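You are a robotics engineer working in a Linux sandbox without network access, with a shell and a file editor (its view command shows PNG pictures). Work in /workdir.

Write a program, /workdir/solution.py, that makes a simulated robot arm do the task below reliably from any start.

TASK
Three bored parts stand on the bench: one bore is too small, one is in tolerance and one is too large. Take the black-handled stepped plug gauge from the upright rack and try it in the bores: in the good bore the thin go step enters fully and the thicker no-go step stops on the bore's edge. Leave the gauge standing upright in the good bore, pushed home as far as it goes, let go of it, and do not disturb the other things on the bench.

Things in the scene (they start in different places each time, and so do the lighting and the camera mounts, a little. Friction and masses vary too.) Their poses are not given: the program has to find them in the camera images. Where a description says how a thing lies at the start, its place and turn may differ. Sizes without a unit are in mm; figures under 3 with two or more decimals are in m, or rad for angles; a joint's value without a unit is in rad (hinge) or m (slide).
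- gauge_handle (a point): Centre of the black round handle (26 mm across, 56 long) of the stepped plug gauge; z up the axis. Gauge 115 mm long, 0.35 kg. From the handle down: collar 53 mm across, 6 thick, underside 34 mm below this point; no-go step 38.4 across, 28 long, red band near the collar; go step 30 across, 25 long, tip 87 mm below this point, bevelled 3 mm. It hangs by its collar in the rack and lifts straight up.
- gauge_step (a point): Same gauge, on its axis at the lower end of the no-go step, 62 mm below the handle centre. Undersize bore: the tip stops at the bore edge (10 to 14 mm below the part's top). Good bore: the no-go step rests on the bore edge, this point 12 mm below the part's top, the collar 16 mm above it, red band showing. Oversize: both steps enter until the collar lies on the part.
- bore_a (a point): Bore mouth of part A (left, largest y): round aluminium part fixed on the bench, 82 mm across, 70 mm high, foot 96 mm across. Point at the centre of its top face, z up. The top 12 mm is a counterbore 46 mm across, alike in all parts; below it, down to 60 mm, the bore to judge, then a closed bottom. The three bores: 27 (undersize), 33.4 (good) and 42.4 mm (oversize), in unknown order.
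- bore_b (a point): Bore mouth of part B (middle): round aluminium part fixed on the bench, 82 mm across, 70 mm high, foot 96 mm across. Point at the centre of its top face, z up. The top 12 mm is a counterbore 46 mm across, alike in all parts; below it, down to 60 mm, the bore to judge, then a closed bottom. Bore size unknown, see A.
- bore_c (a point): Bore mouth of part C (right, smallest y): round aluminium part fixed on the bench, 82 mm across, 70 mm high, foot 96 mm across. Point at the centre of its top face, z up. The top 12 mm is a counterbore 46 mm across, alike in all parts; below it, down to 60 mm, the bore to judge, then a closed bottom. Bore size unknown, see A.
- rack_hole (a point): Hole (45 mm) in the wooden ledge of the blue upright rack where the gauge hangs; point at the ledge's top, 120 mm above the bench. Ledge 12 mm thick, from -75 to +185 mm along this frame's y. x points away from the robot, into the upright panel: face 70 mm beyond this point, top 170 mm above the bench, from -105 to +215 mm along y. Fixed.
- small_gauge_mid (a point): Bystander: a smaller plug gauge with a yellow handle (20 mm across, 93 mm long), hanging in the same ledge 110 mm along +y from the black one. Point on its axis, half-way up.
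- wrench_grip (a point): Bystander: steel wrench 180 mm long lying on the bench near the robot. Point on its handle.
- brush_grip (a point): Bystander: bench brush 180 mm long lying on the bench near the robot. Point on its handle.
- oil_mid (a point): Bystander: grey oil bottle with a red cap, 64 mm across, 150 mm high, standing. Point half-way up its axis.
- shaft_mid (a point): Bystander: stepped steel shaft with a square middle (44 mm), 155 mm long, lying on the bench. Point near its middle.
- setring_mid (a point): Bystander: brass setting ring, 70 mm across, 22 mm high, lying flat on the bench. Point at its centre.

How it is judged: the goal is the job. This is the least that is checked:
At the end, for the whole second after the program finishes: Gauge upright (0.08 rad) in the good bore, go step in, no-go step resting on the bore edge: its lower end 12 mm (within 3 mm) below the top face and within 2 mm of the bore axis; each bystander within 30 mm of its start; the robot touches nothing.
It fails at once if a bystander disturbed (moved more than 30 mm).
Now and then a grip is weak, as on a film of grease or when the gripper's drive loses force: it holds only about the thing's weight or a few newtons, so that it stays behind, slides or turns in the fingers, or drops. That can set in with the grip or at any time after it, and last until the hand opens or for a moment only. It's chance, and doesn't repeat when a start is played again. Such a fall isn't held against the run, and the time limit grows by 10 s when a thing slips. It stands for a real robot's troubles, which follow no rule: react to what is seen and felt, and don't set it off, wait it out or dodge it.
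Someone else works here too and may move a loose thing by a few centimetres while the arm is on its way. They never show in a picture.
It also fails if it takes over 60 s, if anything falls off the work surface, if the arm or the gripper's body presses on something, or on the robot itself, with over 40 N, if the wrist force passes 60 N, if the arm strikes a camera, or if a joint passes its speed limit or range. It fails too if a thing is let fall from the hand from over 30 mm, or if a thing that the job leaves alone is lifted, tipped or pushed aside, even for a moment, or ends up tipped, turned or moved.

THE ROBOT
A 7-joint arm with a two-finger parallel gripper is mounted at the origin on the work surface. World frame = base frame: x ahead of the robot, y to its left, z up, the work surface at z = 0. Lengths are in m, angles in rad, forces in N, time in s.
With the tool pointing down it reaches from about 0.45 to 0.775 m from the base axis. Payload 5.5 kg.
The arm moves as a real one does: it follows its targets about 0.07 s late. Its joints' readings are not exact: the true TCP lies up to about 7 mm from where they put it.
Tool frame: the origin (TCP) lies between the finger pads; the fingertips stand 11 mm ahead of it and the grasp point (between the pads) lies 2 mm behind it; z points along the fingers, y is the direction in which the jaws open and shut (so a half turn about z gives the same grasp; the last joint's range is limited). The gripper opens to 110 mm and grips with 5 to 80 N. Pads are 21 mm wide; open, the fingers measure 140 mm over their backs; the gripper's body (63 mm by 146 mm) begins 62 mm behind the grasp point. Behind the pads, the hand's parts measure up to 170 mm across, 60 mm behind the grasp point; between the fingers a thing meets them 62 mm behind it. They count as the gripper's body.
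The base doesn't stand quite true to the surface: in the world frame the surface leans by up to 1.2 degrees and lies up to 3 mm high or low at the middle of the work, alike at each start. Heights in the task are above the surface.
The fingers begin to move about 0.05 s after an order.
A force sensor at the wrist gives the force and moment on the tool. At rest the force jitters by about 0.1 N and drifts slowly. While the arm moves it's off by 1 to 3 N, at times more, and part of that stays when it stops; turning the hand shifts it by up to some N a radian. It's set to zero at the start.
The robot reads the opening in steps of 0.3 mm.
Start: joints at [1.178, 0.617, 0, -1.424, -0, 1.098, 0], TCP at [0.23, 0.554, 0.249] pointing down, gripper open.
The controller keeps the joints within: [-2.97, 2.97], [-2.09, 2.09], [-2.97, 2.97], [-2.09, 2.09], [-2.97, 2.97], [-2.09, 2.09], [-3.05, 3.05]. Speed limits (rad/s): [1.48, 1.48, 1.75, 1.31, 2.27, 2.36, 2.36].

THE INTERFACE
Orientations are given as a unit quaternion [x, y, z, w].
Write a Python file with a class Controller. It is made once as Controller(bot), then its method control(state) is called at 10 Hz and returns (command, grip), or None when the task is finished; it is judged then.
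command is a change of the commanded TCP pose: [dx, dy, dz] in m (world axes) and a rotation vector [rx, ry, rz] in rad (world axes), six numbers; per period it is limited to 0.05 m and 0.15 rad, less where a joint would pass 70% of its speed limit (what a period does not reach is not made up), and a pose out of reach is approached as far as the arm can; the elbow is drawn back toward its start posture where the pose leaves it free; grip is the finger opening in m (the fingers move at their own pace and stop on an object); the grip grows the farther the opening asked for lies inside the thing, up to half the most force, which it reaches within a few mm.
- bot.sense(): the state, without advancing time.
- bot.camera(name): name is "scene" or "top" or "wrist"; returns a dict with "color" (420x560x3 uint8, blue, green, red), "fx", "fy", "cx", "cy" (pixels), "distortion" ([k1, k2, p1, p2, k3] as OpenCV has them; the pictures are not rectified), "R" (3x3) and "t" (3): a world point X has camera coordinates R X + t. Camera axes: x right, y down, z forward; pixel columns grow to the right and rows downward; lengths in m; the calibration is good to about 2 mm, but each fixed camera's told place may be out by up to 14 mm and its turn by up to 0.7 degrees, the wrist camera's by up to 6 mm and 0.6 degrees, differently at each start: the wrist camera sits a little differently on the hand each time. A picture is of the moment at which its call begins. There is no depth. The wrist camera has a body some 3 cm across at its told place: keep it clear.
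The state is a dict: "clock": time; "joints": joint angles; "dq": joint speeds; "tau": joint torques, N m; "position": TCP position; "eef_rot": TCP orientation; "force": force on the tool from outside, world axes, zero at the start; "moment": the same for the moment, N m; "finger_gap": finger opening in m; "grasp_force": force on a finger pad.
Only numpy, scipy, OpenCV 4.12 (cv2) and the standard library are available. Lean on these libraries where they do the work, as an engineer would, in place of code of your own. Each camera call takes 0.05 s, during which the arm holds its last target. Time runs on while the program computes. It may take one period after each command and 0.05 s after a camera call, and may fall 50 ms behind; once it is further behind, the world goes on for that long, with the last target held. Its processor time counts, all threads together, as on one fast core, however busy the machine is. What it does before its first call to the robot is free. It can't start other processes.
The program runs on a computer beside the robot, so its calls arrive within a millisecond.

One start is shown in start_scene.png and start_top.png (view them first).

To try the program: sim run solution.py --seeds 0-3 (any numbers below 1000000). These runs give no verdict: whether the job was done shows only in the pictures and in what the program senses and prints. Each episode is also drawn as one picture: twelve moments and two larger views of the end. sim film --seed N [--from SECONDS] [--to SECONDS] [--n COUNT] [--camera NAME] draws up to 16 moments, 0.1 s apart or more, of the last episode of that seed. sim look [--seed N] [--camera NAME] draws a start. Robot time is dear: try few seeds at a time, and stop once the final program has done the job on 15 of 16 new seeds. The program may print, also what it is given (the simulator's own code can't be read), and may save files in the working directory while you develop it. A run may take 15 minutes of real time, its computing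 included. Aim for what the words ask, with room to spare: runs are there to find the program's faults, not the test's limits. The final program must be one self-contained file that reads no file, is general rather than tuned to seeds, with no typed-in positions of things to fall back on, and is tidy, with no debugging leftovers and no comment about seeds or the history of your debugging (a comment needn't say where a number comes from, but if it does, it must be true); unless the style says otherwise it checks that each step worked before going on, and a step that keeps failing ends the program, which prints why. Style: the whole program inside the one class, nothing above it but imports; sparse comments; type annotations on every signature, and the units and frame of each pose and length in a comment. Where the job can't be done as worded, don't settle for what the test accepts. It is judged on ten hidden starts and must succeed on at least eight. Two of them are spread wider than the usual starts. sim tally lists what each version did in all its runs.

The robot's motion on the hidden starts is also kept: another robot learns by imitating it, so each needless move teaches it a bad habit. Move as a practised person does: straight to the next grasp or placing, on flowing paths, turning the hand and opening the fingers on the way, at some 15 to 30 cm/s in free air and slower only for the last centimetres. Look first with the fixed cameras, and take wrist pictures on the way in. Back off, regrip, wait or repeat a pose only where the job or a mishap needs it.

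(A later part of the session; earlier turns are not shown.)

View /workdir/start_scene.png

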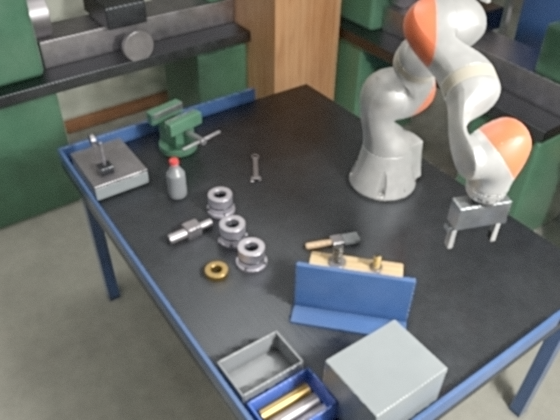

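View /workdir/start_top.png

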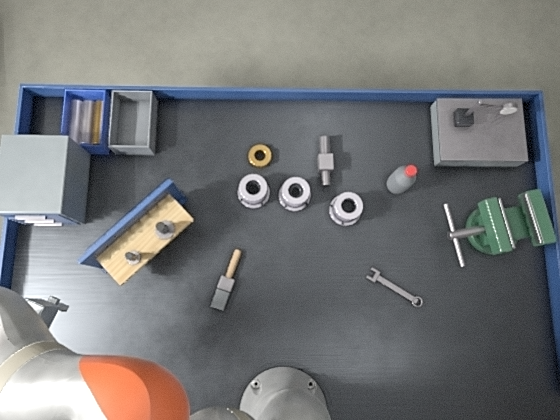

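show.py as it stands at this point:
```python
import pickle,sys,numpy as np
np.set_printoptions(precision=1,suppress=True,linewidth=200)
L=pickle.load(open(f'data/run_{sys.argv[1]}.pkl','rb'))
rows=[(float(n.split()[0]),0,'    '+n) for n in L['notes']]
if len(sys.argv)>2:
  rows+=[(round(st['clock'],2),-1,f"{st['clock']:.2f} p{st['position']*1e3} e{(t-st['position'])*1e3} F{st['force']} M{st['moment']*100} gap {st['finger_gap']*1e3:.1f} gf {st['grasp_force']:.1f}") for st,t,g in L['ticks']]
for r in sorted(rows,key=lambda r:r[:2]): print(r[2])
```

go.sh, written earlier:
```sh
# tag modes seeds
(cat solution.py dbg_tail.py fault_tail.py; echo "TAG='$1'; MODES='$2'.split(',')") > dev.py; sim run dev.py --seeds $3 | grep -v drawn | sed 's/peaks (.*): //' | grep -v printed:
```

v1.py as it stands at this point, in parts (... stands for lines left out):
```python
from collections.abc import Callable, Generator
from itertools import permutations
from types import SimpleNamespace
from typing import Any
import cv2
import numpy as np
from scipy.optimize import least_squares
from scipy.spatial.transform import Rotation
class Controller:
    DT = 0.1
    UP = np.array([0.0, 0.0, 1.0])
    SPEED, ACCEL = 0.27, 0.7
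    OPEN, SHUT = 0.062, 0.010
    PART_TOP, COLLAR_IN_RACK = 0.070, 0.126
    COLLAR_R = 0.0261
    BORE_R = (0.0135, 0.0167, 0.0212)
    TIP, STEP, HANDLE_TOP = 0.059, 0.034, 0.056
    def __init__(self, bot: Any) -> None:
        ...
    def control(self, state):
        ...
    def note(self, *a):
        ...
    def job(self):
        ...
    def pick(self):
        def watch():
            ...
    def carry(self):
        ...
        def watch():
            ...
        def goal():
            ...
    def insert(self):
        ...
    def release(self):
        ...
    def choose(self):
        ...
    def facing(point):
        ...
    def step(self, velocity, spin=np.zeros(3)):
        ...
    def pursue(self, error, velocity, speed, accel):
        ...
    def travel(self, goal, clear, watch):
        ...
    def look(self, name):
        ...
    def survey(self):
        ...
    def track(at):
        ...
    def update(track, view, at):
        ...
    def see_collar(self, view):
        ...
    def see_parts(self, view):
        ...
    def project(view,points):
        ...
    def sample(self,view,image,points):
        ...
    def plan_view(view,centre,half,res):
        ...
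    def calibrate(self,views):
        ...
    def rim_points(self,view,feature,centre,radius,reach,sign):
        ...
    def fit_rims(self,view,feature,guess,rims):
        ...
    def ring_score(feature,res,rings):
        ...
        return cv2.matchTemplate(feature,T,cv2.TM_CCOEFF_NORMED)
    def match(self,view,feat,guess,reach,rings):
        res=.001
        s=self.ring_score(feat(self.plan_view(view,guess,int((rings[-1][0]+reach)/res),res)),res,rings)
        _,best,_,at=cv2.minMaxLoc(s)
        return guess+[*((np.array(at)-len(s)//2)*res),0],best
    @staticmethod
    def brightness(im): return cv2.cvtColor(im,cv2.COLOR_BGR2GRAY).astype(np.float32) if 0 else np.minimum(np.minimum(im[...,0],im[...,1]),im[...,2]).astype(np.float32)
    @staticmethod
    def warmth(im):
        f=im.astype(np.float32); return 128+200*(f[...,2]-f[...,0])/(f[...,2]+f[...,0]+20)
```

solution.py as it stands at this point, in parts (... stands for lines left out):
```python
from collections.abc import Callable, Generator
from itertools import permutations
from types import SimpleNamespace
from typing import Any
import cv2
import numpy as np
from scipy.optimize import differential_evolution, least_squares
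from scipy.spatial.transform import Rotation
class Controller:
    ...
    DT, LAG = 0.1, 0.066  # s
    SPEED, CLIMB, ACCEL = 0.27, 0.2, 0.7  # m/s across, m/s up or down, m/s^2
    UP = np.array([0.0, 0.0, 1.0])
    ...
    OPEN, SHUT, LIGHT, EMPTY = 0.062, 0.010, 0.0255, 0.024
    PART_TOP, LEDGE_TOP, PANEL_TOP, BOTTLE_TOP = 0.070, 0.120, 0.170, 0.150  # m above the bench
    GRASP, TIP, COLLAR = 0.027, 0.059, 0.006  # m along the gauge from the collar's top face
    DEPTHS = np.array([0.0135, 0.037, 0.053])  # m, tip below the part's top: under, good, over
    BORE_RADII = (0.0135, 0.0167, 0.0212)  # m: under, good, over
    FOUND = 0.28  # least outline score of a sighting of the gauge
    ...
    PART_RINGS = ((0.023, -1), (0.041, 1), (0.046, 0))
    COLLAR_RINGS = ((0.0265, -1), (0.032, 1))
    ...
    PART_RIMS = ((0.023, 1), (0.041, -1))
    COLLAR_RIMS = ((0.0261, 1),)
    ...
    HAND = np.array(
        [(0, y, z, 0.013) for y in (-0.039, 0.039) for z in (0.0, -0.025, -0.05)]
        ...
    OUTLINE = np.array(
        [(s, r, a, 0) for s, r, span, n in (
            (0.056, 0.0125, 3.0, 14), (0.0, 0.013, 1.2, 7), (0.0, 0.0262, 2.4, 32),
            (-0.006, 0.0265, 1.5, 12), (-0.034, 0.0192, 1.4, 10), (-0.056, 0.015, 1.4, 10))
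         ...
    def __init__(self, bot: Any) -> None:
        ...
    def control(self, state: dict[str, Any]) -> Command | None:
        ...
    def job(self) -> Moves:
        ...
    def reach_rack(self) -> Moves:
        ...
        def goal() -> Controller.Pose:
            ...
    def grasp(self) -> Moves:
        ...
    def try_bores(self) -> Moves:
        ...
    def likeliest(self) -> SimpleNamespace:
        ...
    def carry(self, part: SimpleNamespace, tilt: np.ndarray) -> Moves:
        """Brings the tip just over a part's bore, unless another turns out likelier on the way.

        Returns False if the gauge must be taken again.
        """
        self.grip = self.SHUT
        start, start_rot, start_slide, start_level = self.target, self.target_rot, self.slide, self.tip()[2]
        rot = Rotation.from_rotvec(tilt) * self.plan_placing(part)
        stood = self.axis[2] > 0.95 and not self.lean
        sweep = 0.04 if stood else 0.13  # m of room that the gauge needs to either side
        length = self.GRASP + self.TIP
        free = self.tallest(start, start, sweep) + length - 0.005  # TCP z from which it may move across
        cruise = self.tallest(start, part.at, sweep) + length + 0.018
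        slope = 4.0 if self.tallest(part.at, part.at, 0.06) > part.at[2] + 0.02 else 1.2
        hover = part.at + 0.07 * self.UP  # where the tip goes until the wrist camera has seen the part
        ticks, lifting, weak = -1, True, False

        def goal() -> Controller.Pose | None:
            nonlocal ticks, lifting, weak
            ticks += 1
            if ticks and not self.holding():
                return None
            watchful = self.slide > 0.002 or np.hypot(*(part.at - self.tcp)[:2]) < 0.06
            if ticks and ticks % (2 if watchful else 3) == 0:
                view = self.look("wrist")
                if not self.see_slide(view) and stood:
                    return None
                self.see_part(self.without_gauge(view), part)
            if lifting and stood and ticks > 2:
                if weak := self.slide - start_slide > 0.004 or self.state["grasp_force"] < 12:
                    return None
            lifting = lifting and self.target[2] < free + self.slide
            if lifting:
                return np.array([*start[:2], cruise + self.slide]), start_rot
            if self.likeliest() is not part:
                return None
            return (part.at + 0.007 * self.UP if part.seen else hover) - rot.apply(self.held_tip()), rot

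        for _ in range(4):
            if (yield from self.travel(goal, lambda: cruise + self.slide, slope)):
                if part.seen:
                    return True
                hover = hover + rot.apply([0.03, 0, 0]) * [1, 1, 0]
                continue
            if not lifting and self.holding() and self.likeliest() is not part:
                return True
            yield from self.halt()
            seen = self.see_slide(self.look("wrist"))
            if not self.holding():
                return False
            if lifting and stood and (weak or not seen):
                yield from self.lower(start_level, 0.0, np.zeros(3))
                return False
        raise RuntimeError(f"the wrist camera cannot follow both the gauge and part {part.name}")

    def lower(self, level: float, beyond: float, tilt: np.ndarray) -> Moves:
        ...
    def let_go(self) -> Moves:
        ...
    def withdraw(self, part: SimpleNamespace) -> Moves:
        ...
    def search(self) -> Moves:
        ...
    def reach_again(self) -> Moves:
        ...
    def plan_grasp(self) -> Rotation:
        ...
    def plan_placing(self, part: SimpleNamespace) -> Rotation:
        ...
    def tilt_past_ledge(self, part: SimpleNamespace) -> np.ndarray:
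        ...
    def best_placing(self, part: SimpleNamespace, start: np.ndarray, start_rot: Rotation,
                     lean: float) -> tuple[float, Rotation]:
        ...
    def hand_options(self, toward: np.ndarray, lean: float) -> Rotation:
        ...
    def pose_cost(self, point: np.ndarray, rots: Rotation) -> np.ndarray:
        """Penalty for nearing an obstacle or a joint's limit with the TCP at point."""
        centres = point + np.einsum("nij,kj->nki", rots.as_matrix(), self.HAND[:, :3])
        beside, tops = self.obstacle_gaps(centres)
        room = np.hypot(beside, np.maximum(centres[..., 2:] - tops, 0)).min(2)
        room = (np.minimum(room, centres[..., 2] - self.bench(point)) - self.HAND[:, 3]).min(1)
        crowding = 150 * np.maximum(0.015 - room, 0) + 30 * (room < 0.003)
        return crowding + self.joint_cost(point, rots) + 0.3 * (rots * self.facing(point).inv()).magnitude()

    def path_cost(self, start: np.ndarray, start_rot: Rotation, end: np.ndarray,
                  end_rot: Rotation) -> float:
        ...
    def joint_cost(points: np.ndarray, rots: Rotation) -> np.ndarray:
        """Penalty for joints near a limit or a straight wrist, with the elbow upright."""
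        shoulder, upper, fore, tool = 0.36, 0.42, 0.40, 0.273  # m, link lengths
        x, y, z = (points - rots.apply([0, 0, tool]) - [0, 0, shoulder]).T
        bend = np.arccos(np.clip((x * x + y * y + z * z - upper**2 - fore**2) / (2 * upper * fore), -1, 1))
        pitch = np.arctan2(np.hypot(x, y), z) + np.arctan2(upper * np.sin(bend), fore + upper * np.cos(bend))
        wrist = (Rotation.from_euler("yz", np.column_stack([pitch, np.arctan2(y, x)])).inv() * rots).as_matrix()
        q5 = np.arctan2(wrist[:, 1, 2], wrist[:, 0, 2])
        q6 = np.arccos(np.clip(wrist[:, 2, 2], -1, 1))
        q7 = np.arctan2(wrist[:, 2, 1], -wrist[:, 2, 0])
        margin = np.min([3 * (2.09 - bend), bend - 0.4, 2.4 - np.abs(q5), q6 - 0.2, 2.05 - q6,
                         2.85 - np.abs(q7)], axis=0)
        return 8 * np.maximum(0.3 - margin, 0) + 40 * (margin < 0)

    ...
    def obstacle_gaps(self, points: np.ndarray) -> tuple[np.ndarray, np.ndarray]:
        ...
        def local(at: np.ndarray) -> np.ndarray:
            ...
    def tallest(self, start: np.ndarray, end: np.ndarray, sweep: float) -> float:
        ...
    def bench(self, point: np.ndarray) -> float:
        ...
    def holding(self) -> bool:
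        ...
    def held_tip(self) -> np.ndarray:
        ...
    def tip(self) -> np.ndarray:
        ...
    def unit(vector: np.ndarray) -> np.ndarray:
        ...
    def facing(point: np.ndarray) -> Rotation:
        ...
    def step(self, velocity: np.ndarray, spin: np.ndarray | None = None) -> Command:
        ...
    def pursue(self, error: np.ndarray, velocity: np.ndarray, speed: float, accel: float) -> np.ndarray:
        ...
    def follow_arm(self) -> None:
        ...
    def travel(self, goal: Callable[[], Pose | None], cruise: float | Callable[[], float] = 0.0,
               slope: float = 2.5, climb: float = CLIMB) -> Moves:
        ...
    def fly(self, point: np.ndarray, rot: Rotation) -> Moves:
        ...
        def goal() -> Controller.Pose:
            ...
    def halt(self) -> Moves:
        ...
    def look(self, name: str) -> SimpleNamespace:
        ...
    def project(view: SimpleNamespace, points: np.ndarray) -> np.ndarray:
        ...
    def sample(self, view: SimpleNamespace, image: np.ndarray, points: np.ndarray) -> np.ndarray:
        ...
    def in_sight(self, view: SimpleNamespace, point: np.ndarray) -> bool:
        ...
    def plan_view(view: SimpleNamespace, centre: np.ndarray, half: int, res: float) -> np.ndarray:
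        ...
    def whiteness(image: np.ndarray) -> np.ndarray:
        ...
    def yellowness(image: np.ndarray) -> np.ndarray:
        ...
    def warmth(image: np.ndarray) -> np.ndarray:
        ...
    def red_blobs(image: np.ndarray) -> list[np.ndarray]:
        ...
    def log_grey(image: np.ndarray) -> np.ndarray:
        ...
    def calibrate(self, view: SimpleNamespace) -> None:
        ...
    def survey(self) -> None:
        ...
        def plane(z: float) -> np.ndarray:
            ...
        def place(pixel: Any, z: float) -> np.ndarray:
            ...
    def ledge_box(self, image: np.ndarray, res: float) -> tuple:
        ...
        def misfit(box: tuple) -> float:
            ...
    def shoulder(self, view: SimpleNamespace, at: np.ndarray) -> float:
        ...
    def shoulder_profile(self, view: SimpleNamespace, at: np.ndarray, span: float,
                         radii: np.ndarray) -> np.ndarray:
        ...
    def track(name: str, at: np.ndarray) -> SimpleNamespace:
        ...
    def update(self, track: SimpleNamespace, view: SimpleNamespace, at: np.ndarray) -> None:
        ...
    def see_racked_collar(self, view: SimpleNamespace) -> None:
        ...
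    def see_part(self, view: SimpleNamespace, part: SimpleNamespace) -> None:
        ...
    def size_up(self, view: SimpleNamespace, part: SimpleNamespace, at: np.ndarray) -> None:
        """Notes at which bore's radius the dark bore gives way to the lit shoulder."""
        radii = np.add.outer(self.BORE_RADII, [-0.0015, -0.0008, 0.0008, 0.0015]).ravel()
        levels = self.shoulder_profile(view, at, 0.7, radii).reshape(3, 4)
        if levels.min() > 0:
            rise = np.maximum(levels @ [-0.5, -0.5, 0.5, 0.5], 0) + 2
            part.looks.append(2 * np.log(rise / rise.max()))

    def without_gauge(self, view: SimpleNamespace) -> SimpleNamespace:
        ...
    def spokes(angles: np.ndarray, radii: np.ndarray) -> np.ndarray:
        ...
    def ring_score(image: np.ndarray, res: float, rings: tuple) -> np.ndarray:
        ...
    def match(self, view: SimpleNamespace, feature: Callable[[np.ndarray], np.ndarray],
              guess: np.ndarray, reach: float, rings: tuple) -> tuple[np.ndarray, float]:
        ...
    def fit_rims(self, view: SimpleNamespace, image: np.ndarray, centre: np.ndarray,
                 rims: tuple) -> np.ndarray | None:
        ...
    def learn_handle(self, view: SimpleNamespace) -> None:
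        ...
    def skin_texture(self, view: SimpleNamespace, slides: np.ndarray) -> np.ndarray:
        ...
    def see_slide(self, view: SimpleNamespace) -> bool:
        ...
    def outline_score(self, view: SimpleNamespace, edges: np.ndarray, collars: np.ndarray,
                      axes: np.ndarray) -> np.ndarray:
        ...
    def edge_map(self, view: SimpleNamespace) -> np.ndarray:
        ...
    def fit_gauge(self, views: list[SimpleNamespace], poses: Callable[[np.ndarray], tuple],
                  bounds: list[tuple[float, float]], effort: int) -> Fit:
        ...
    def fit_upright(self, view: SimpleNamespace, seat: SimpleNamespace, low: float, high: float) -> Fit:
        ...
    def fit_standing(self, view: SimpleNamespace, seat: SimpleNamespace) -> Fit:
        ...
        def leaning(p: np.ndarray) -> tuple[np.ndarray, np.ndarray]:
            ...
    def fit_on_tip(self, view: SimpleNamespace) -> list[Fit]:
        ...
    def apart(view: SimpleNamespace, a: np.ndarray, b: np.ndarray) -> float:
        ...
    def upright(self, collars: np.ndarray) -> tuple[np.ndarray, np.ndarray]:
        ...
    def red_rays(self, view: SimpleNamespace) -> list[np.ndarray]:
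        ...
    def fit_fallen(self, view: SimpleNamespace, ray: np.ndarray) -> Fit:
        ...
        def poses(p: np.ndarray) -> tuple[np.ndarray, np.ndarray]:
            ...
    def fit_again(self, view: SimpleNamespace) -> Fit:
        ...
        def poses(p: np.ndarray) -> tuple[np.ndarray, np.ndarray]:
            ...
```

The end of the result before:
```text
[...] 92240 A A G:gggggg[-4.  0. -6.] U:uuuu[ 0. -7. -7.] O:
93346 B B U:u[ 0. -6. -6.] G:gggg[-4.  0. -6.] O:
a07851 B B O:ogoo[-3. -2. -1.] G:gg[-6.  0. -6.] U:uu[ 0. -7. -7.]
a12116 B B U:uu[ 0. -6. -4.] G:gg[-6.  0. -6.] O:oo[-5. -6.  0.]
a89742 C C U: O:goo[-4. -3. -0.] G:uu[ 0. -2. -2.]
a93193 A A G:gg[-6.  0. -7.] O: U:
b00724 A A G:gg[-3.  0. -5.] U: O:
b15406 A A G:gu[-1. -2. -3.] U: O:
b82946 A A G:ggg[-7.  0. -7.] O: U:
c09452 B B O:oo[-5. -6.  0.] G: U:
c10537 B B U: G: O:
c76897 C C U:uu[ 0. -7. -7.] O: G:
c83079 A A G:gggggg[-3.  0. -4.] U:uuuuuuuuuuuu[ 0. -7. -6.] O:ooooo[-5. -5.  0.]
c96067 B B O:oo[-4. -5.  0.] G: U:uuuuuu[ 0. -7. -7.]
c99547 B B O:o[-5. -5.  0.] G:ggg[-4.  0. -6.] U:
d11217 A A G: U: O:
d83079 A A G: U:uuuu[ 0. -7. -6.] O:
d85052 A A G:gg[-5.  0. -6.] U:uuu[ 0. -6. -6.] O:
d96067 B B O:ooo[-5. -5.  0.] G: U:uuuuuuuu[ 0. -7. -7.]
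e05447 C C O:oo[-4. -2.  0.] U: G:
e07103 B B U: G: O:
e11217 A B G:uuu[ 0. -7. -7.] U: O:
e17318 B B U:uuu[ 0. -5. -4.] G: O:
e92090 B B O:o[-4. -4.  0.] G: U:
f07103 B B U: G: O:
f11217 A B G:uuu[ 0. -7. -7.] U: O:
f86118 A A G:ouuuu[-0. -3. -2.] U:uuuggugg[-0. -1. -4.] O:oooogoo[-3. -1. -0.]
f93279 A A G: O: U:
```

```bash
cd /workdir; sed -i 's/part.looks.append(2 \* np.log/part.looks.append(1.6 * np.log/' solution.py; bash go.sh g none 17; python show.py g11217 1 | grep gap | cut -c1-70 | awk 'NR>24' | awk 'NR%2'; sed -n '455,600p' solution.py
```

```text
seed 17: ran (9.45 s)
  {'wrist_N': 23.39, 'joint_speed': 0.33}
    data/run_g11217.pkl
    mode none
    The gauge stands in the good bore, part B.
1 run
2.70 p[546.1 232.7 155.2] e[ 0.1  0.1 -4.6] F[-0.8  0.2  0.5] M[-0.6  
2.90 p[546.2 232.7 150.5] e[0.  0.  7.1] F[ 0.2 -0.3  0.1] M[-8.9  1.3
3.15 p[546.  232.7 162.1] e[ 0.3  0.1 29.5] F[ 0.3  1.2 -5.1] M[-1.8  
3.40 p[546.1 232.7 197.1] e[-1.1 -6.9 22.4] F[-0.9 -0.8 -5.7] M[-1.3  
3.60 p[544.3 221.3 221.4] e[ -5.2 -29.9   4.8] F[ 2.   2.9 -3. ] M[ 8.
3.85 p[537.5 182.  226.1] e[ -7.6 -43.9   0.1] F[ 2.   3.7 -2.3] M[35.
4.05 p[528.5 129.3 226.1] e[ -7.8 -44.4   0.1] F[ 1.5 -1.3 -6.2] M[-2.
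4.30 p[519.3  76.2 226.1] e[ -7.8 -44.5   0.1] F[ 0.3  1.3 -4.2] M[-1.
4.55 p[509.9  22.3 224.4] e[ -8.4 -43.6  -3.1] F[ 1.5  1.7 -3.2] M[34.
4.75 p[500.  -30.1 221.2] e[ -8.2 -44.3   0.1] F[ 0.5  0.9 -4.1] M[-2.
5.00 p[490.4 -83.1 221.2] e[ -8.1 -44.5   0.1] F[ 0.7  1.5 -3.2] M[-1.
5.25 p[ 481.  -135.8  221.2] e[ -5.2 -32.3  -6.9] F[ 2.   3.5 -2.7] M[
5.50 p[ 475.4 -171.9  209.5] e[ -3.1 -15.8 -24.3] F[ 2.1 -0.  -1.8] M[
5.75 p[ 472.2 -188.1  181. ] e[ -0.2  -1.8 -16.5] F[ 0.1 -0.5 -3.7] M[
6.00 p[ 471.7 -189.8  164.2] e[ 0.3 -0.3 -1.6] F[ 1.1 -0.1 -3.9] M[-1.
6.25 p[ 472.1 -190.1  160.5] e[-0.   0.  -8.8] F[ 1.1 -0.9 -2. ] M[-1.
6.45 p[ 472.  -190.   150.2] e[ 0.1 -0.  -6.9] F[ 0.6 -0.8 -3.1] M[ 0.
6.65 p[ 472.  -190.   141.9] e[ 0.1 -0.  -6.6] F[ 1.  -0.6 -3. ] M[-1.
6.85 p[ 472.  -190.   133.9] e[ 0.1 -0.  -6.6] F[-0.1 -0.5 -3.3] M[-1.
7.05 p[ 472.  -190.   126.1] e[ 0.1 -0.  -4.5] F[ 0.4 -0.1 -3.7] M[-0.
7.25 p[ 472.  -190.   120.9] e[ 0.1 -0.1 -1.1] F[-2.4  3.4 17.1] M[60.
7.50 p[ 472.2 -190.1  120. ] e[-0.1 -0.   6.8] F[ 0.2  0.3 -0.3] M[ 0.
7.70 p[ 471.9 -190.   131.5] e[ 0.1 -0.1 29. ] F[-0.4 -0.3 -1.9] M[ 0.
7.90 p[ 472.2 -190.1  164.9] e[-0.1  0.1 18.1] F[ 1.6 -0.4 -0.3] M[-0.
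8.10 p[ 472.3 -190.1  183.5] e[-0.2  0.1  1.3] F[ 1.  -0.3  1.1] M[-0.
    def travel(self, goal: Callable[[], Pose | None], cruise: float | Callable[[], float] = 0.0,
               slope: float = 2.5, climb: float = CLIMB) -> Moves:
        """Flows to a goal that may shift, at height cruise (world z, m) and then down a slope.

        Returns False if the goal is called off.
        """
        for _ in range(120):
            if np.linalg.norm(self.forces[-1]) > 40:
                raise RuntimeError("the hand ran into something")
            self.follow_arm()
            if (pose := goal()) is None:
                return False
            point, rot = pose
            error, turn = point - self.target, (rot * self.target_rot.inv()).as_rotvec()
            away, angle = np.hypot(*error[:2]), np.linalg.norm(turn)
            if np.linalg.norm(error) < 0.0007 and angle < 0.005:
                return True
            height = cruise() if callable(cruise) else cruise
            error[2] += np.clip(slope * (away + 0.15 * angle - 0.002), 0, max(height - point[2], 0))
            across = self.pursue(error[:2], self.velocity[:2], self.SPEED, self.ACCEL)
            rise = self.pursue(error[2:], self.velocity[2:], climb, self.ACCEL)
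            rate = np.clip(1.25 * angle * self.SPEED / max(away, 0.01), 0.1, 0.8)
            yield self.step(np.concatenate([across, rise]), self.pursue(turn, self.spin, rate, 2.5))
        raise RuntimeError("the arm cannot reach its goal")

    def fly(self, point: np.ndarray, rot: Rotation) -> Moves:
        """Takes the empty hand to a pose, above everything on the way."""
        start, start_rot, cruise = self.target, self.target_rot, self.PANEL_TOP + 0.08

        def goal() -> Controller.Pose:
            nonlocal rising
            rising = rising and self.target[2] < cruise - 0.05
            return (np.array([*start[:2], cruise]), start_rot) if rising else (point, rot)

        rising = True
        yield from self.travel(goal, cruise)
        yield self.step(np.zeros(3))

    def halt(self) -> Moves:
        """Stops, taking back any descent at once: a dropped gauge may stand below the fingers."""
        if self.velocity[2] < 0:
            yield self.step(self.velocity * [0.5, 0.5, -0.8])
        while np.linalg.norm(self.velocity) + np.linalg.norm(self.spin) > 1e-6:
            yield self.step(self.pursue(np.zeros(3), self.velocity, 0, 2 * self.ACCEL),
                            self.pursue(np.zeros(3), self.spin, 0, 5.0))

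    # Cameras

    def look(self, name: str) -> SimpleNamespace:
        """An undistorted picture, the camera's place `eye` and the TCP pose at that moment."""
        state, shot = self.bot.sense(), self.bot.camera(name)
        K = np.array([[shot["fx"], 0, shot["cx"]], [0, shot["fy"], shot["cy"]], [0, 0, 1]])
        if name not in self.maps:
            self.maps[name] = cv2.initUndistortRectifyMap(
                K, np.array(shot["distortion"], float), None, K, shot["color"].shape[1::-1], cv2.CV_32FC1)
        R, hand = np.array(shot["R"]), Rotation.from_quat(state["eef_rot"]).as_matrix()
        return SimpleNamespace(
            image=cv2.remap(shot["color"], *self.maps[name], cv2.INTER_LINEAR), KR=K @ R,
            eye=-R.T @ shot["t"] + (hand @ self.mount if name == "wrist" else 0),
            tcp=np.array(state["position"]), hand=hand, gap=state["finger_gap"],
            velocity=self.velocity, spin=self.spin)

    @staticmethod
    def project(view: SimpleNamespace, points: np.ndarray) -> np.ndarray:
        rays = (points - view.eye) @ view.KR.T
        return rays[..., :2] / np.maximum(rays[..., 2:], 1e-3)

    def sample(self, view: SimpleNamespace, image: np.ndarray, points: np.ndarray) -> np.ndarray:
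        """The image's values at a grid of world points."""
        return cv2.remap(image, self.project(view, points).astype(np.float32), None, cv2.INTER_LINEAR)

    def in_sight(self, view: SimpleNamespace, point: np.ndarray) -> bool:
        u, v = self.project(view, point)
        return 0 < u < view.image.shape[1] and 0 < v < 0.86 * view.image.shape[0]

    @staticmethod
    def plan_view(view: SimpleNamespace, centre: np.ndarray, half: int, res: float) -> np.ndarray:
        """The level plane through centre, at res m per pixel: columns along x, rows along y."""
        corner = centre - [half * res, half * res, 0] - view.eye
        H = view.KR @ np.column_stack([[res, 0, 0], [0, res, 0], corner])
        return cv2.warpPerspective(view.image, H, (2 * half + 1,) * 2,
                                   flags=cv2.INTER_LINEAR | cv2.WARP_INVERSE_MAP)

    @staticmethod
    def whiteness(image: np.ndarray) -> np.ndarray:
        blue, green, red = cv2.split(image)
        return cv2.min(cv2.min(blue, green), red).astype(np.float32)

    @staticmethod
    def yellowness(image: np.ndarray) -> np.ndarray:
        blue, green, red = cv2.split(image.astype(np.float32))
        return np.maximum(green - blue, 0) * (red > green - 8) * (red - green < 1.5 * (green - blue))

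    @staticmethod
    def warmth(image: np.ndarray) -> np.ndarray:
        blue, _, red = cv2.split(image.astype(np.float32))
        return 128 + 200 * (red - blue) / (red + blue + 20)

    @staticmethod
    def red_blobs(image: np.ndarray) -> list[np.ndarray]:
        """Pixel centres of the red patches, largest first."""
        blue, green, red = cv2.split(cv2.GaussianBlur(image, (0, 0), 1).astype(np.float32))
        mask = (red - np.maximum(blue, green) > 0.12 * red + 4) & (green - blue < 0.25 * (red - green))
        _, _, stats, centres = cv2.connectedComponentsWithStats(mask.astype(np.uint8))
        areas = stats[:, cv2.CC_STAT_AREA]
        return [centres[i] for i in np.argsort(-areas) if i and 12 < areas[i] < 2500]

    @staticmethod
    def log_grey(image: np.ndarray) -> np.ndarray:
        return np.log(cv2.cvtColor(image, cv2.COLOR_BGR2GRAY).astype(np.float32) + 20)

    def calibrate(self, view: SimpleNamespace) -> None:
        """Finds the wrist camera's place on the hand from the edges of the fingers and pads."""
        grey = cv2.GaussianBlur(self.log_grey(view.image), (0, 0), 1)
        gradient = np.dstack([cv2.Sobel(grey, -1, 1, 0), cv2.Sobel(grey, -1, 0, 1)])
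        near, tip, heel = -0.0105, 0.011, -0.015  # m, tool frame; y counts from the pad's face
        finger = np.array([
            [(near, 0.015, 0.009), (near, 0.015, -0.03)], [(near, 0.005, tip), (near, 0.013, tip)],
            [(near, 0.003, 0.009), (near, 0.003, -0.013)], [(-0.009, 0, tip), (0.009, 0, tip)],
            [(-near, 0, 0.009), (-near, 0, -0.013)], [(-0.009, 0.003, heel), (0.009, 0.003, heel)],
        ]) + [0, view.gap / 2, 0]
        edges = view.tcp + np.vstack([finger, finger * [1, -1, 1]]) @ view.hand.T
        for spacing, n in ((0.001, 8), (0.00025, 4)):
            shifts = self.mount + np.mgrid[(slice(-n, n + 1),) * 3].reshape(3, -1).T * spacing
            shifts = shifts[np.linalg.norm(shifts, axis=1) < 0.01]
            score = 0
            for ends in edges:
                du, dv = self.unit(np.subtract(*self.project(view, ends)))
                points = np.linspace(*ends, 8) - (shifts @ view.hand.T)[:, None]
                score += np.sqrt(np.abs(self.sample(view, gradient, points).mean(1) @ [dv, -du]))
            self.mount = shifts[np.argmax(score)]

    # The top camera's survey

    def survey(self) -> None:
        view, half, res = self.look("top"), 300, 0.002
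        middle = np.array([0.65, 0.0])  # m, centre of the area searched

        def plane(z: float) -> np.ndarray:
            return self.plan_view(view, np.array([*middle, z]), half, res)

        def place(pixel: Any, z: float) -> np.ndarray:
            return np.array([*(middle + (np.array(pixel) - half) * res), z])

        score = self.ring_score(self.whiteness(plane(self.PART_TOP)), res, self.PART_RINGS)
        spots = []
```

```bash
cd /workdir; python - <<'E'
s=open('solution.py').read()
def rep(a,b):
    global s
    assert s.count(a)==1,a
    s=s.replace(a,b)
rep("slope: float = 2.5, climb: float = CLIMB) -> Moves:","slope: float = 2.5, climb: float = CLIMB, slack: float = 0.0007) -> Moves:")
rep("        Returns False if the goal is called off.","        It ends within slack (m) of the goal's height. Returns False if the goal is called off.")
rep("if np.linalg.norm(error) < 0.0007 and angle < 0.005:","if away < 0.0007 and abs(error[2]) < slack and angle < 0.005:")
rep("lambda: cruise + self.slide, slope)):","lambda: cruise + self.slide, slope, slack=0.006)):")
rep("part.at + 0.007 * self.UP if","part.at + 0.004 * self.UP if")
rep('''        return crowding + self.joint_cost(point, rots) + 0.3 * (rots * self.facing(point).inv()).magnitude()''','''        twist = (rots * self.facing(point).inv()).magnitude()
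        return crowding + self.joint_cost(point, rots) + 0.3 * twist''')
rep('''        wrist = (Rotation.from_euler("yz", np.column_stack([pitch, np.arctan2(y, x)])).inv() * rots).as_matrix()''','''        forearm = Rotation.from_euler("yz", np.column_stack([pitch, np.arctan2(y, x)]))
        wrist = (forearm.inv() * rots).as_matrix()''')
rep('''    def brightness''','''''') if 0 else None
open('solution.py','w').write(s)
E
sed -n '600,900p' solution.py; sim run solution.py --seeds 300-307
```

```text

        score = self.ring_score(self.whiteness(plane(self.PART_TOP)), res, self.PART_RINGS)
        spots = []
        for _ in range(3):
            _, best, _, pixel = cv2.minMaxLoc(score)
            if best < 0.6:
                raise RuntimeError("the top camera does not see three bored parts")
            cv2.circle(score, pixel, 35, -1.0, -1)
            spots.append(place(np.add(pixel, half - len(score) // 2), self.PART_TOP))
        self.parts = [self.track(name, at) for name, at in zip("ABC", sorted(spots, key=lambda at: -at[1]))]
        for rank, part in enumerate(sorted(self.parts, key=lambda p: -self.shoulder(view, p.at))):
            part.votes = -1.5 * np.abs(np.arange(3) - rank)  # log odds of under, good, over
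            part.looks = []  # the same from each wrist picture

        pixel, (w, h), angle = self.ledge_box(plane(self.LEDGE_TOP), res)
        at = place(pixel, self.LEDGE_TOP + self.COLLAR)
        angle = np.radians(angle if w < h else angle + 90)
        x = np.array([np.cos(angle), np.sin(angle)])
        x *= np.sign(x @ at[:2])
        self.rack_axes = np.array([x, [-x[1], x[0]]])  # the rack frame's x and y as rows
        at[:2] += [0.031 - min(w, h) * res / 2, 0.075 - max(w, h) * res / 2] @ self.rack_axes
        self.rack = self.track("rack", at)

        caps = [place(pixel, self.BOTTLE_TOP) for pixel in self.red_blobs(plane(self.BOTTLE_TOP))]
        caps = [cap for cap in caps if cap[0] > 0.35]
        self.bottle = self.track("bottle", caps[0] if caps else np.full(3, 10.0))

    def ledge_box(self, image: np.ndarray, res: float) -> tuple:
        """The rotated rectangle, in pixels of res m, of the patch of wood most like the ledge."""
        def misfit(box: tuple) -> float:
            return np.abs(np.sort(box[1]) * res - [0.102, 0.26]) @ [1.0, 0.5]

        yellow = self.yellowness(cv2.GaussianBlur(image, (0, 0), 1))
        boxes = []
        for level in (8, 11, 14, 19, 26):
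            wood = (yellow > level).astype(np.uint8)
            cv2.fillPoly(wood, cv2.findContours(wood, cv2.RETR_EXTERNAL, cv2.CHAIN_APPROX_SIMPLE)[0], 1)
            wood = cv2.morphologyEx(wood, cv2.MORPH_OPEN, cv2.getStructuringElement(cv2.MORPH_ELLIPSE, (15, 15)))
            boxes += map(cv2.minAreaRect, cv2.findContours(wood, cv2.RETR_EXTERNAL, cv2.CHAIN_APPROX_SIMPLE)[0])
        if not boxes or misfit(best := min(boxes, key=misfit)) > 0.05:
            raise RuntimeError("the top camera does not see the rack's ledge")
        return best

    def shoulder(self, view: SimpleNamespace, at: np.ndarray) -> float:
        """How much lit shoulder shows in a part's counterbore: the more, the smaller its bore."""
        fitted = self.fit_rims(view, self.whiteness(view.image), at, self.PART_RIMS)
        radii = np.array([0.006, 0.01, 0.014, 0.0165])
        return self.shoulder_profile(view, at if fitted is None else fitted, 1.2, radii) @ [-1, -1, 1, 1]

    def shoulder_profile(self, view: SimpleNamespace, at: np.ndarray, span: float,
                         radii: np.ndarray) -> np.ndarray:
        """Brightness at radii (m) on the counterbore's floor, within span (rad) of its far side."""
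        far = np.arctan2(*(at - view.eye)[1::-1])
        points = at - 0.012 * self.UP + self.spokes(far + np.linspace(-span, span, 15), radii)
        return self.sample(view, self.whiteness(view.image), points).mean(0)

    # Round things in the wrist pictures

    @staticmethod
    def track(name: str, at: np.ndarray) -> SimpleNamespace:
        """A place `at` (m, world frame), the pictures' `delay` (s) and their information matrix."""
        return SimpleNamespace(name=name, at=at, delay=0.0, seen=0,
                               info=np.diag(np.array([0.03, 0.03, 0.008, 0.012]) ** -2.0))

    def update(self, track: SimpleNamespace, view: SimpleNamespace, at: np.ndarray) -> None:
        """Blends in a sighting. Its bearing is better than its range, and motion blur shifts it."""
        ray = at - view.eye
        motion = view.velocity + np.cross(view.spin, at - view.tcp)
        noise = (0.015**2 * np.outer(ray, ray) + 0.002**2 * (ray @ ray) * np.eye(3)
                 + 0.004**2 * np.outer(motion, motion))
        surprise = at - track.at - track.delay * motion
        if abs(surprise[2]) > 0.02 or (track.seen > 1 and np.hypot(*surprise[:2]) > 0.012):
            return
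        if track.seen == 1 and np.hypot(*surprise[:2]) > 0.012:
            track.info, track.seen = self.track(track.name, at).info, 0  # no agreement yet: start afresh
        H = np.column_stack([np.eye(3), motion])
        gain = H.T @ np.linalg.inv(noise)
        track.info = 0.7 * track.info + gain @ H
        change = np.linalg.solve(track.info, gain @ surprise)
        track.at, track.delay = track.at + change[:3], track.delay + change[3]
        track.seen += 1

    def see_racked_collar(self, view: SimpleNamespace) -> None:
        reach = 0.01 if self.rack.seen > 1 else 0.045
        guess, score = self.match(view, self.yellowness, self.rack.at, reach, self.COLLAR_RINGS)
        at = self.fit_rims(view, self.warmth(view.image), guess, self.COLLAR_RIMS) if score > 0.4 else None
        if at is not None:
            self.update(self.rack, view, at)

    def see_part(self, view: SimpleNamespace, part: SimpleNamespace) -> None:
        if not self.in_sight(view, part.at):
            return
        reach = 0.01 if part.seen > 1 else 0.035
        guess, score = self.match(view, self.whiteness, part.at, reach, self.PART_RINGS)
        at = self.fit_rims(view, self.whiteness(view.image), guess, self.PART_RIMS) if score > 0.38 else None
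        if at is not None:
            self.update(part, view, at)
            if score > 0.75:
                self.size_up(view, part, at)

    def size_up(self, view: SimpleNamespace, part: SimpleNamespace, at: np.ndarray) -> None:
        """Notes at which bore's radius the dark bore gives way to the lit shoulder."""
        radii = np.add.outer(self.BORE_RADII, [-0.0015, -0.0008, 0.0008, 0.0015]).ravel()
        levels = self.shoulder_profile(view, at, 0.7, radii).reshape(3, 4)
        if levels.min() > 0:
            rise = np.maximum(levels @ [-0.5, -0.5, 0.5, 0.5], 0) + 2
            part.looks.append(1.6 * np.log(rise / rise.max()))

    def without_gauge(self, view: SimpleNamespace) -> SimpleNamespace:
        """The view with the held gauge blacked out."""
        tilt = Rotation.align_vectors(self.held_axis, self.UP)[0]
        rims = self.spokes(np.linspace(0, 2 * np.pi, 16), np.array([0.016, 0.028, 0.028]))
        rims[..., 2] = np.array([-self.TIP, -self.COLLAR, 0.05]) - self.slide
        pixels = self.project(view, view.tcp + (self.held + tilt.apply(rims.reshape(-1, 3))) @ view.hand.T)
        image = cv2.fillConvexPoly(view.image.copy(), cv2.convexHull(pixels.astype(np.int32)), 0)
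        return SimpleNamespace(**{**vars(view), "image": image})

    @staticmethod
    def spokes(angles: np.ndarray, radii: np.ndarray) -> np.ndarray:
        return np.column_stack([np.cos(angles), np.sin(angles), 0 * angles])[:, None] * radii[:, None]

    @staticmethod
    def ring_score(image: np.ndarray, res: float, rings: tuple) -> np.ndarray:
        n = int(rings[-1][0] / res) + 1
        radius = np.hypot(*np.mgrid[-n:n + 1, -n:n + 1]) * res
        pattern = np.select([radius < r for r, _ in rings], [level for _, level in rings], rings[-1][1])
        return cv2.matchTemplate(image, pattern.astype(np.float32), cv2.TM_CCOEFF_NORMED)

    def match(self, view: SimpleNamespace, feature: Callable[[np.ndarray], np.ndarray],
              guess: np.ndarray, reach: float, rings: tuple) -> tuple[np.ndarray, float]:
        """The best place for a level ring pattern within reach (m) of guess, and its score."""
        res = 0.001
        patch = self.plan_view(view, guess, int((rings[-1][0] + reach) / res), res)
        score = self.ring_score(feature(patch), res, rings)
        _, best, _, pixel = cv2.minMaxLoc(score)
        return guess + [*((np.array(pixel) - len(score) // 2) * res), 0], best

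    def fit_rims(self, view: SimpleNamespace, image: np.ndarray, centre: np.ndarray,
                 rims: tuple) -> np.ndarray | None:
        """The common centre of level circular edges, refined from a guess."""
        angles = np.linspace(0, 2 * np.pi, 72, endpoint=False)
        for reach in (0.005, 0.003):
            points, radii = [], []
            for radius, sign in rims:
                spokes = self.spokes(angles, radius + np.arange(-reach, reach, 0.00025))
                profile = self.sample(view, image, centre + spokes)
                slope = sign * cv2.Sobel(cv2.GaussianBlur(profile, (7, 1), 1.5), -1, 1, 0, ksize=1)[:, 4:-4]
                strength = slope.max(1)
                clear = (strength > max(1, 0.35 * np.percentile(strength, 80))) & (profile.min(1) > 0)
                points += list(spokes[clear, 4 + slope.argmax(1)[clear], :2])
                radii += [radius] * clear.sum()
            if len(points) < 22 * len(rims):
                return None
            points, radii = np.array(points), np.array(radii)
            fit = least_squares(lambda p: np.linalg.norm(points - p[:2], axis=1) - radii * (1 + p[2]),
                                np.zeros(3), loss="cauchy", f_scale=0.0005, x_scale=[1, 1, 30],
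                                gtol=1e-10, max_nfev=20)
            # The circles' apparent size gives their range.
            centre = view.eye + (centre + [*fit.x[:2], 0] - view.eye) / (1 + fit.x[2])
        return centre if (np.abs(fit.fun) < 0.001).sum() > max(0.6 * len(points), 22 * len(rims)) else None

    # The gauge in the wrist pictures

    def learn_handle(self, view: SimpleNamespace) -> None:
        """Remembers how the ribbed handle and the collar look in the fingers."""
        eye = view.hand.T @ (view.eye - view.tcp) - self.held
        near = self.unit(eye - (eye @ self.held_axis) * self.held_axis)
        angles = np.linspace(-0.9, 0.9, 9)[:, None]
        outward = np.cos(angles) * near + np.sin(angles) * np.cross(self.held_axis, near)
        collar = np.arange(0.013, 0.0275, 0.0003)[:, None, None] * outward
        handle = np.arange(0, 0.056, 0.0006)[:, None, None] * self.held_axis + 0.013 * outward
        self.skin = self.held + np.vstack([collar, handle]).reshape(-1, 3)  # m, tool frame
        self.skin_look = self.skin_texture(view, np.zeros(1))[0]

    def skin_texture(self, view: SimpleNamespace, slides: np.ndarray) -> np.ndarray:
        grey = self.log_grey(view.image)
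        detail = cv2.GaussianBlur(grey, (0, 0), 1) - cv2.GaussianBlur(grey, (0, 0), 2.5)
        detail /= np.sqrt(cv2.GaussianBlur(detail * detail, (0, 0), 4) + 1e-4)
        points = self.skin - slides[:, None, None] * self.held_axis
        return self.unit(self.sample(view, detail, view.tcp + points @ view.hand.T))

    def see_slide(self, view: SimpleNamespace) -> bool:
        """Measures how far the gauge has slid and returns whether it is seen in the fingers."""
        slides = np.arange(-0.016, 0.04, 0.0005)
        textures = self.skin_texture(view, slides)
        scores = textures @ self.unit(self.skin_look)
        best = scores.argmax()
        if scores[best] < 0.3 or view.gap < self.EMPTY:
            return False
        self.slide = slides[best]
        self.skin_look = 0.75 * self.skin_look + 0.25 * textures[best]
        return True

    def outline_score(self, view: SimpleNamespace, edges: np.ndarray, collars: np.ndarray,
                      axes: np.ndarray) -> np.ndarray:
        """For each gauge pose, how well the picture's edges run along its outline."""
        height, radius, angle, straight = self.OUTLINE
        eye = view.eye - collars
        eye_height = (eye * axes).sum(1, keepdims=True)
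        near = eye - eye_height * axes
        eye_out = np.linalg.norm(near, axis=1, keepdims=True)
        frames = np.stack([near / eye_out, np.cross(axes, near / eye_out), axes], axis=1)
        x, y = radius * np.cos(angle), radius * np.sin(angle)
        points = collars[:, None] + np.column_stack([x, y, height]) @ frames
        tangents = np.where(straight[:, None], self.UP, np.column_stack([-y, x, 0 * x]) / radius[:, None])
        share = (-self.COLLAR / 2 - height) / (eye_height - height)
        hidden = (share > 0) & (np.hypot(x + share * (eye_out - x), y * (1 - share)) < 0.0245)
        run = self.unit(self.project(view, points + 0.001 * tangents @ frames) - self.project(view, points))
        found = self.sample(view, edges, points)
        agree = found[..., 0] * (run[..., 1] ** 2 - run[..., 0] ** 2) - found[..., 1] * 2 * run.prod(-1)
        return (agree * ~hidden).mean(1)

    def edge_map(self, view: SimpleNamespace) -> np.ndarray:
        """Each pixel's edge direction as a double-angle vector, short where the edge is faint."""
        grey = cv2.GaussianBlur(self.log_grey(view.image), (0, 0), 1.2)
        gx, gy = cv2.Sobel(grey, -1, 1, 0), cv2.Sobel(grey, -1, 0, 1)
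        return np.dstack([gx * gx - gy * gy, 2 * gx * gy]) / (gx * gx + gy * gy + 0.06)[..., None]

    def fit_gauge(self, views: list[SimpleNamespace], poses: Callable[[np.ndarray], tuple],
                  bounds: list[tuple[float, float]], effort: int) -> Fit:
        """The best of the gauge poses within the parameters' bounds, scored in the first view."""
        maps = [self.edge_map(view) for view in views]
        best = differential_evolution(
            lambda p: -sum(self.outline_score(v, m, *poses(p.T)) for v, m in zip(views, maps)),
            bounds, popsize=effort, maxiter=45, tol=0, polish=False, vectorized=True,
            updating="deferred", rng=0)
        collars, axes = poses(best.x[None])
        return self.outline_score(views[0], maps[0], collars, axes)[0], collars[0], axes[0]

    def fit_upright(self, view: SimpleNamespace, seat: SimpleNamespace, low: float, high: float) -> Fit:
        """Fits the gauge upright in the rack or a part, its collar low to high (m) above seat.at."""
        empty = (seat is not self.rack
                 and self.match(view, self.whiteness, seat.at, 0.01, self.PART_RINGS)[1] > 0.65)
        if empty or not self.in_sight(view, seat.at):
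            return 0.0, seat.at, self.UP
        bounds = [(-0.004, 0.004)] * 2 + [(low, high)]
        return self.fit_gauge([view], lambda p: self.upright(seat.at + p), bounds, 20)

    def fit_standing(self, view: SimpleNamespace, seat: SimpleNamespace) -> Fit:
        """Fits the gauge in the rack or a part, upright unless it is in plain view and leans."""
        def leaning(p: np.ndarray) -> tuple[np.ndarray, np.ndarray]:
            axes = self.unit(np.column_stack([p[:, 3:], np.ones(len(p))]))
            return seat.at + p[:, :3] + 0.05 * axes * [1, 1, 0], axes

        if seat is self.rack:
            return self.fit_upright(view, seat, -0.002, 0.002)
        fit = self.fit_upright(view, seat, 0.004, 0.05)
        u, v = self.project(view, seat.at) / view.image.shape[1::-1]
        if not (0 < fit[0] < 0.36 and 0.2 < u < 0.8 and 0.15 < v < 0.55):
            return fit
        bounds = [(-0.009, 0.009)] * 2 + [(0.025, 0.06)] + [(-0.4, 0.4)] * 2
        tilted = self.fit_gauge([view], leaning, bounds, 30)
        return tilted if tilted[0] > fit[0] + 0.07 else fit

    def fit_on_tip(self, view: SimpleNamespace) -> list[Fit]:
        """Fits the gauge to collar-sized circles, as if it stood on the bench or the ledge."""
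        half, res, fits = 250, 0.001, []
        for floor in (self.bench(view.tcp), self.rack.at[2] - self.COLLAR):
            centre = np.array([*view.tcp[:2], floor + self.TIP])
            grey = cv2.cvtColor(self.plan_view(view, centre, half, res), cv2.COLOR_BGR2GRAY)
            circles = cv2.HoughCircles(cv2.GaussianBlur(grey, (0, 0), 1), cv2.HOUGH_GRADIENT, 1, 30,
                                       param1=40, param2=14, minRadius=25, maxRadius=28)
            for x, y, _ in [] if circles is None else circles[0]:
                at = centre + [(x - half) * res, (y - half) * res, 0]
                gaps, tops = self.obstacle_gaps(at)
                support = tops[gaps == 0].max(initial=self.bench(at))
                free = all(self.apart(view, at, part.at) > 0.045 for part in self.parts)
                if free and abs(support - floor) < 0.02 and self.in_sight(view, at):
                    fits.append(self.fit_gauge([view], lambda p: self.upright(at + p), [(-0.005, 0.005)] * 3, 12))
        return [fit for fit in fits if fit[0] > 0.36]

    @staticmethod
    def apart(view: SimpleNamespace, a: np.ndarray, b: np.ndarray) -> float:
        """How far (m) the line of sight through a passes from b, at b's height."""
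        return np.linalg.norm(view.eye + (a - view.eye) * (b - view.eye)[2] / (a - view.eye)[2] - b)

    def upright(self, collars: np.ndarray) -> tuple[np.ndarray, np.ndarray]:
        return collars, np.tile(self.UP, (len(collars), 1))

    def red_rays(self, view: SimpleNamespace) -> list[np.ndarray]:
        """Rays, scaled to one metre of descent, to red patches that are not the bottle's cap."""
        rays = [np.linalg.solve(view.KR, [*pixel, 1]) for pixel in self.red_blobs(view.image)
                if pixel[1] < 0.86 * view.image.shape[0]]
        rays = [ray / -ray[2] for ray in rays]
        return [ray for ray in rays if self.apart(view, view.eye + ray, self.bottle.at) > 0.03][:2]

    def fit_fallen(self, view: SimpleNamespace, ray: np.ndarray) -> Fit:
        """Fits the gauge to a red band: lying on the bench, or else in any pose above it."""
        def poses(p: np.ndarray) -> tuple[np.ndarray, np.ndarray]:
            z, yaw, pitch = p[:, 2:3], p[:, 3], p[:, 4]
            axes = np.column_stack([np.cos(pitch) * np.cos(yaw), np.cos(pitch) * np.sin(yaw), np.sin(pitch)])
            band = view.eye + ray * (view.eye[2] - z) + 0.015 * self.unit(ray)
            return band + p[:, :3] * [1, 1, 0] + 0.011 * axes, axes

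        bench = self.bench(view.eye + ray * view.eye[2])
        around, turn = [(-0.014, 0.014)] * 2, (-np.pi, np.pi)
        lying = self.fit_gauge([view], poses, around + [(bench + 0.03, bench + 0.044), turn, (0.2, 0.25)], 30)
        if lying[0] > 0.32:
            return lying
        propped = self.fit_gauge([view], poses, around + [(bench + 0.03, 0.17), turn, (-0.3, 1.57)], 70)
        return propped if propped[0] > 0.36 else lying
seed 300: ran (9.91 s, 0.06 s of it while the program computed)
  peaks (forces smoothed over 0.04 s; joint_speed as a share of its limit): {'wrist_N': 22.7, 'joint_speed': 0.35}
  printed:
    The gauge stands in the good bore, part C.
seed 301: ran (8.61 s, 0.06 s of it while the program computed)
  peaks (forces smoothed over 0.04 s; joint_speed as a share of its limit): {'wrist_N': 22.66, 'joint_speed': 0.56}
  printed:
    The gauge stands in the good bore, part A.
seed 302: ran (9.2 s, 0.05 s of it while the program computed)
  peaks (forces smoothed over 0.04 s; joint_speed as a share of its limit): {'wrist_N': 24.38, 'joint_speed': 0.35}
  printed:
    The gauge stands in the good bore, part B.
seed 303: ran (9.11 s, 0.06 s of it while the program computed)
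  peaks (forces smoothed over 0.04 s; joint_speed as a share of its limit): {'wrist_N': 20.81, 'joint_speed': 0.35}
  printed:
    The gauge stands in the good bore, part B.
seed 304: ran (8.65 s)
  peaks (forces smoothed over 0.04 s; joint_speed as a share of its limit): {'wrist_N': 24.93, 'joint_speed': 0.44}
  printed:
    The gauge stands in the good bore, part A.
seed 305: ran (10.1 s, 0.05 s of it while the program computed)
  peaks (forces smoothed over 0.04 s; joint_speed as a share of its limit): {'wrist_N': 24.83, 'joint_speed': 0.39}
  printed:
    The gauge stands in the good bore, part C.
seed 306: ran (10.3 s, 0.05 s of it while the program computed)
  peaks (forces smoothed over 0.04 s; joint_speed as a share of its limit): {'wrist_N': 24.54, 'joint_speed': 0.45}
  printed:
    The gauge stands in the good bore, part C.
seed 307: ran (10.6 s)
  peaks (forces smoothed over 0.04 s; joint_speed as a share of its limit): {'wrist_N': 21.7, 'joint_speed': 0.43}
  printed:
    The gauge stands in the good bore, part C.
seed 300 drawn, picture: /workdir/pics/film_61_300.png
seed 301 drawn, picture: /workdir/pics/film_61_301.png
seed 302 drawn, picture: /workdir/pics/film_61_302.png
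seed 303 drawn, picture: /workdir/pics/film_61_303.png
seed 304 drawn, picture: /workdir/pics/film_61_304.png
seed 305 drawn, picture: /workdir/pics/film_61_305.png
seed 306 drawn, picture: /workdir/pics/film_61_306.png
seed 307 drawn, picture: /workdir/pics/film_61_307.png
8 run
```

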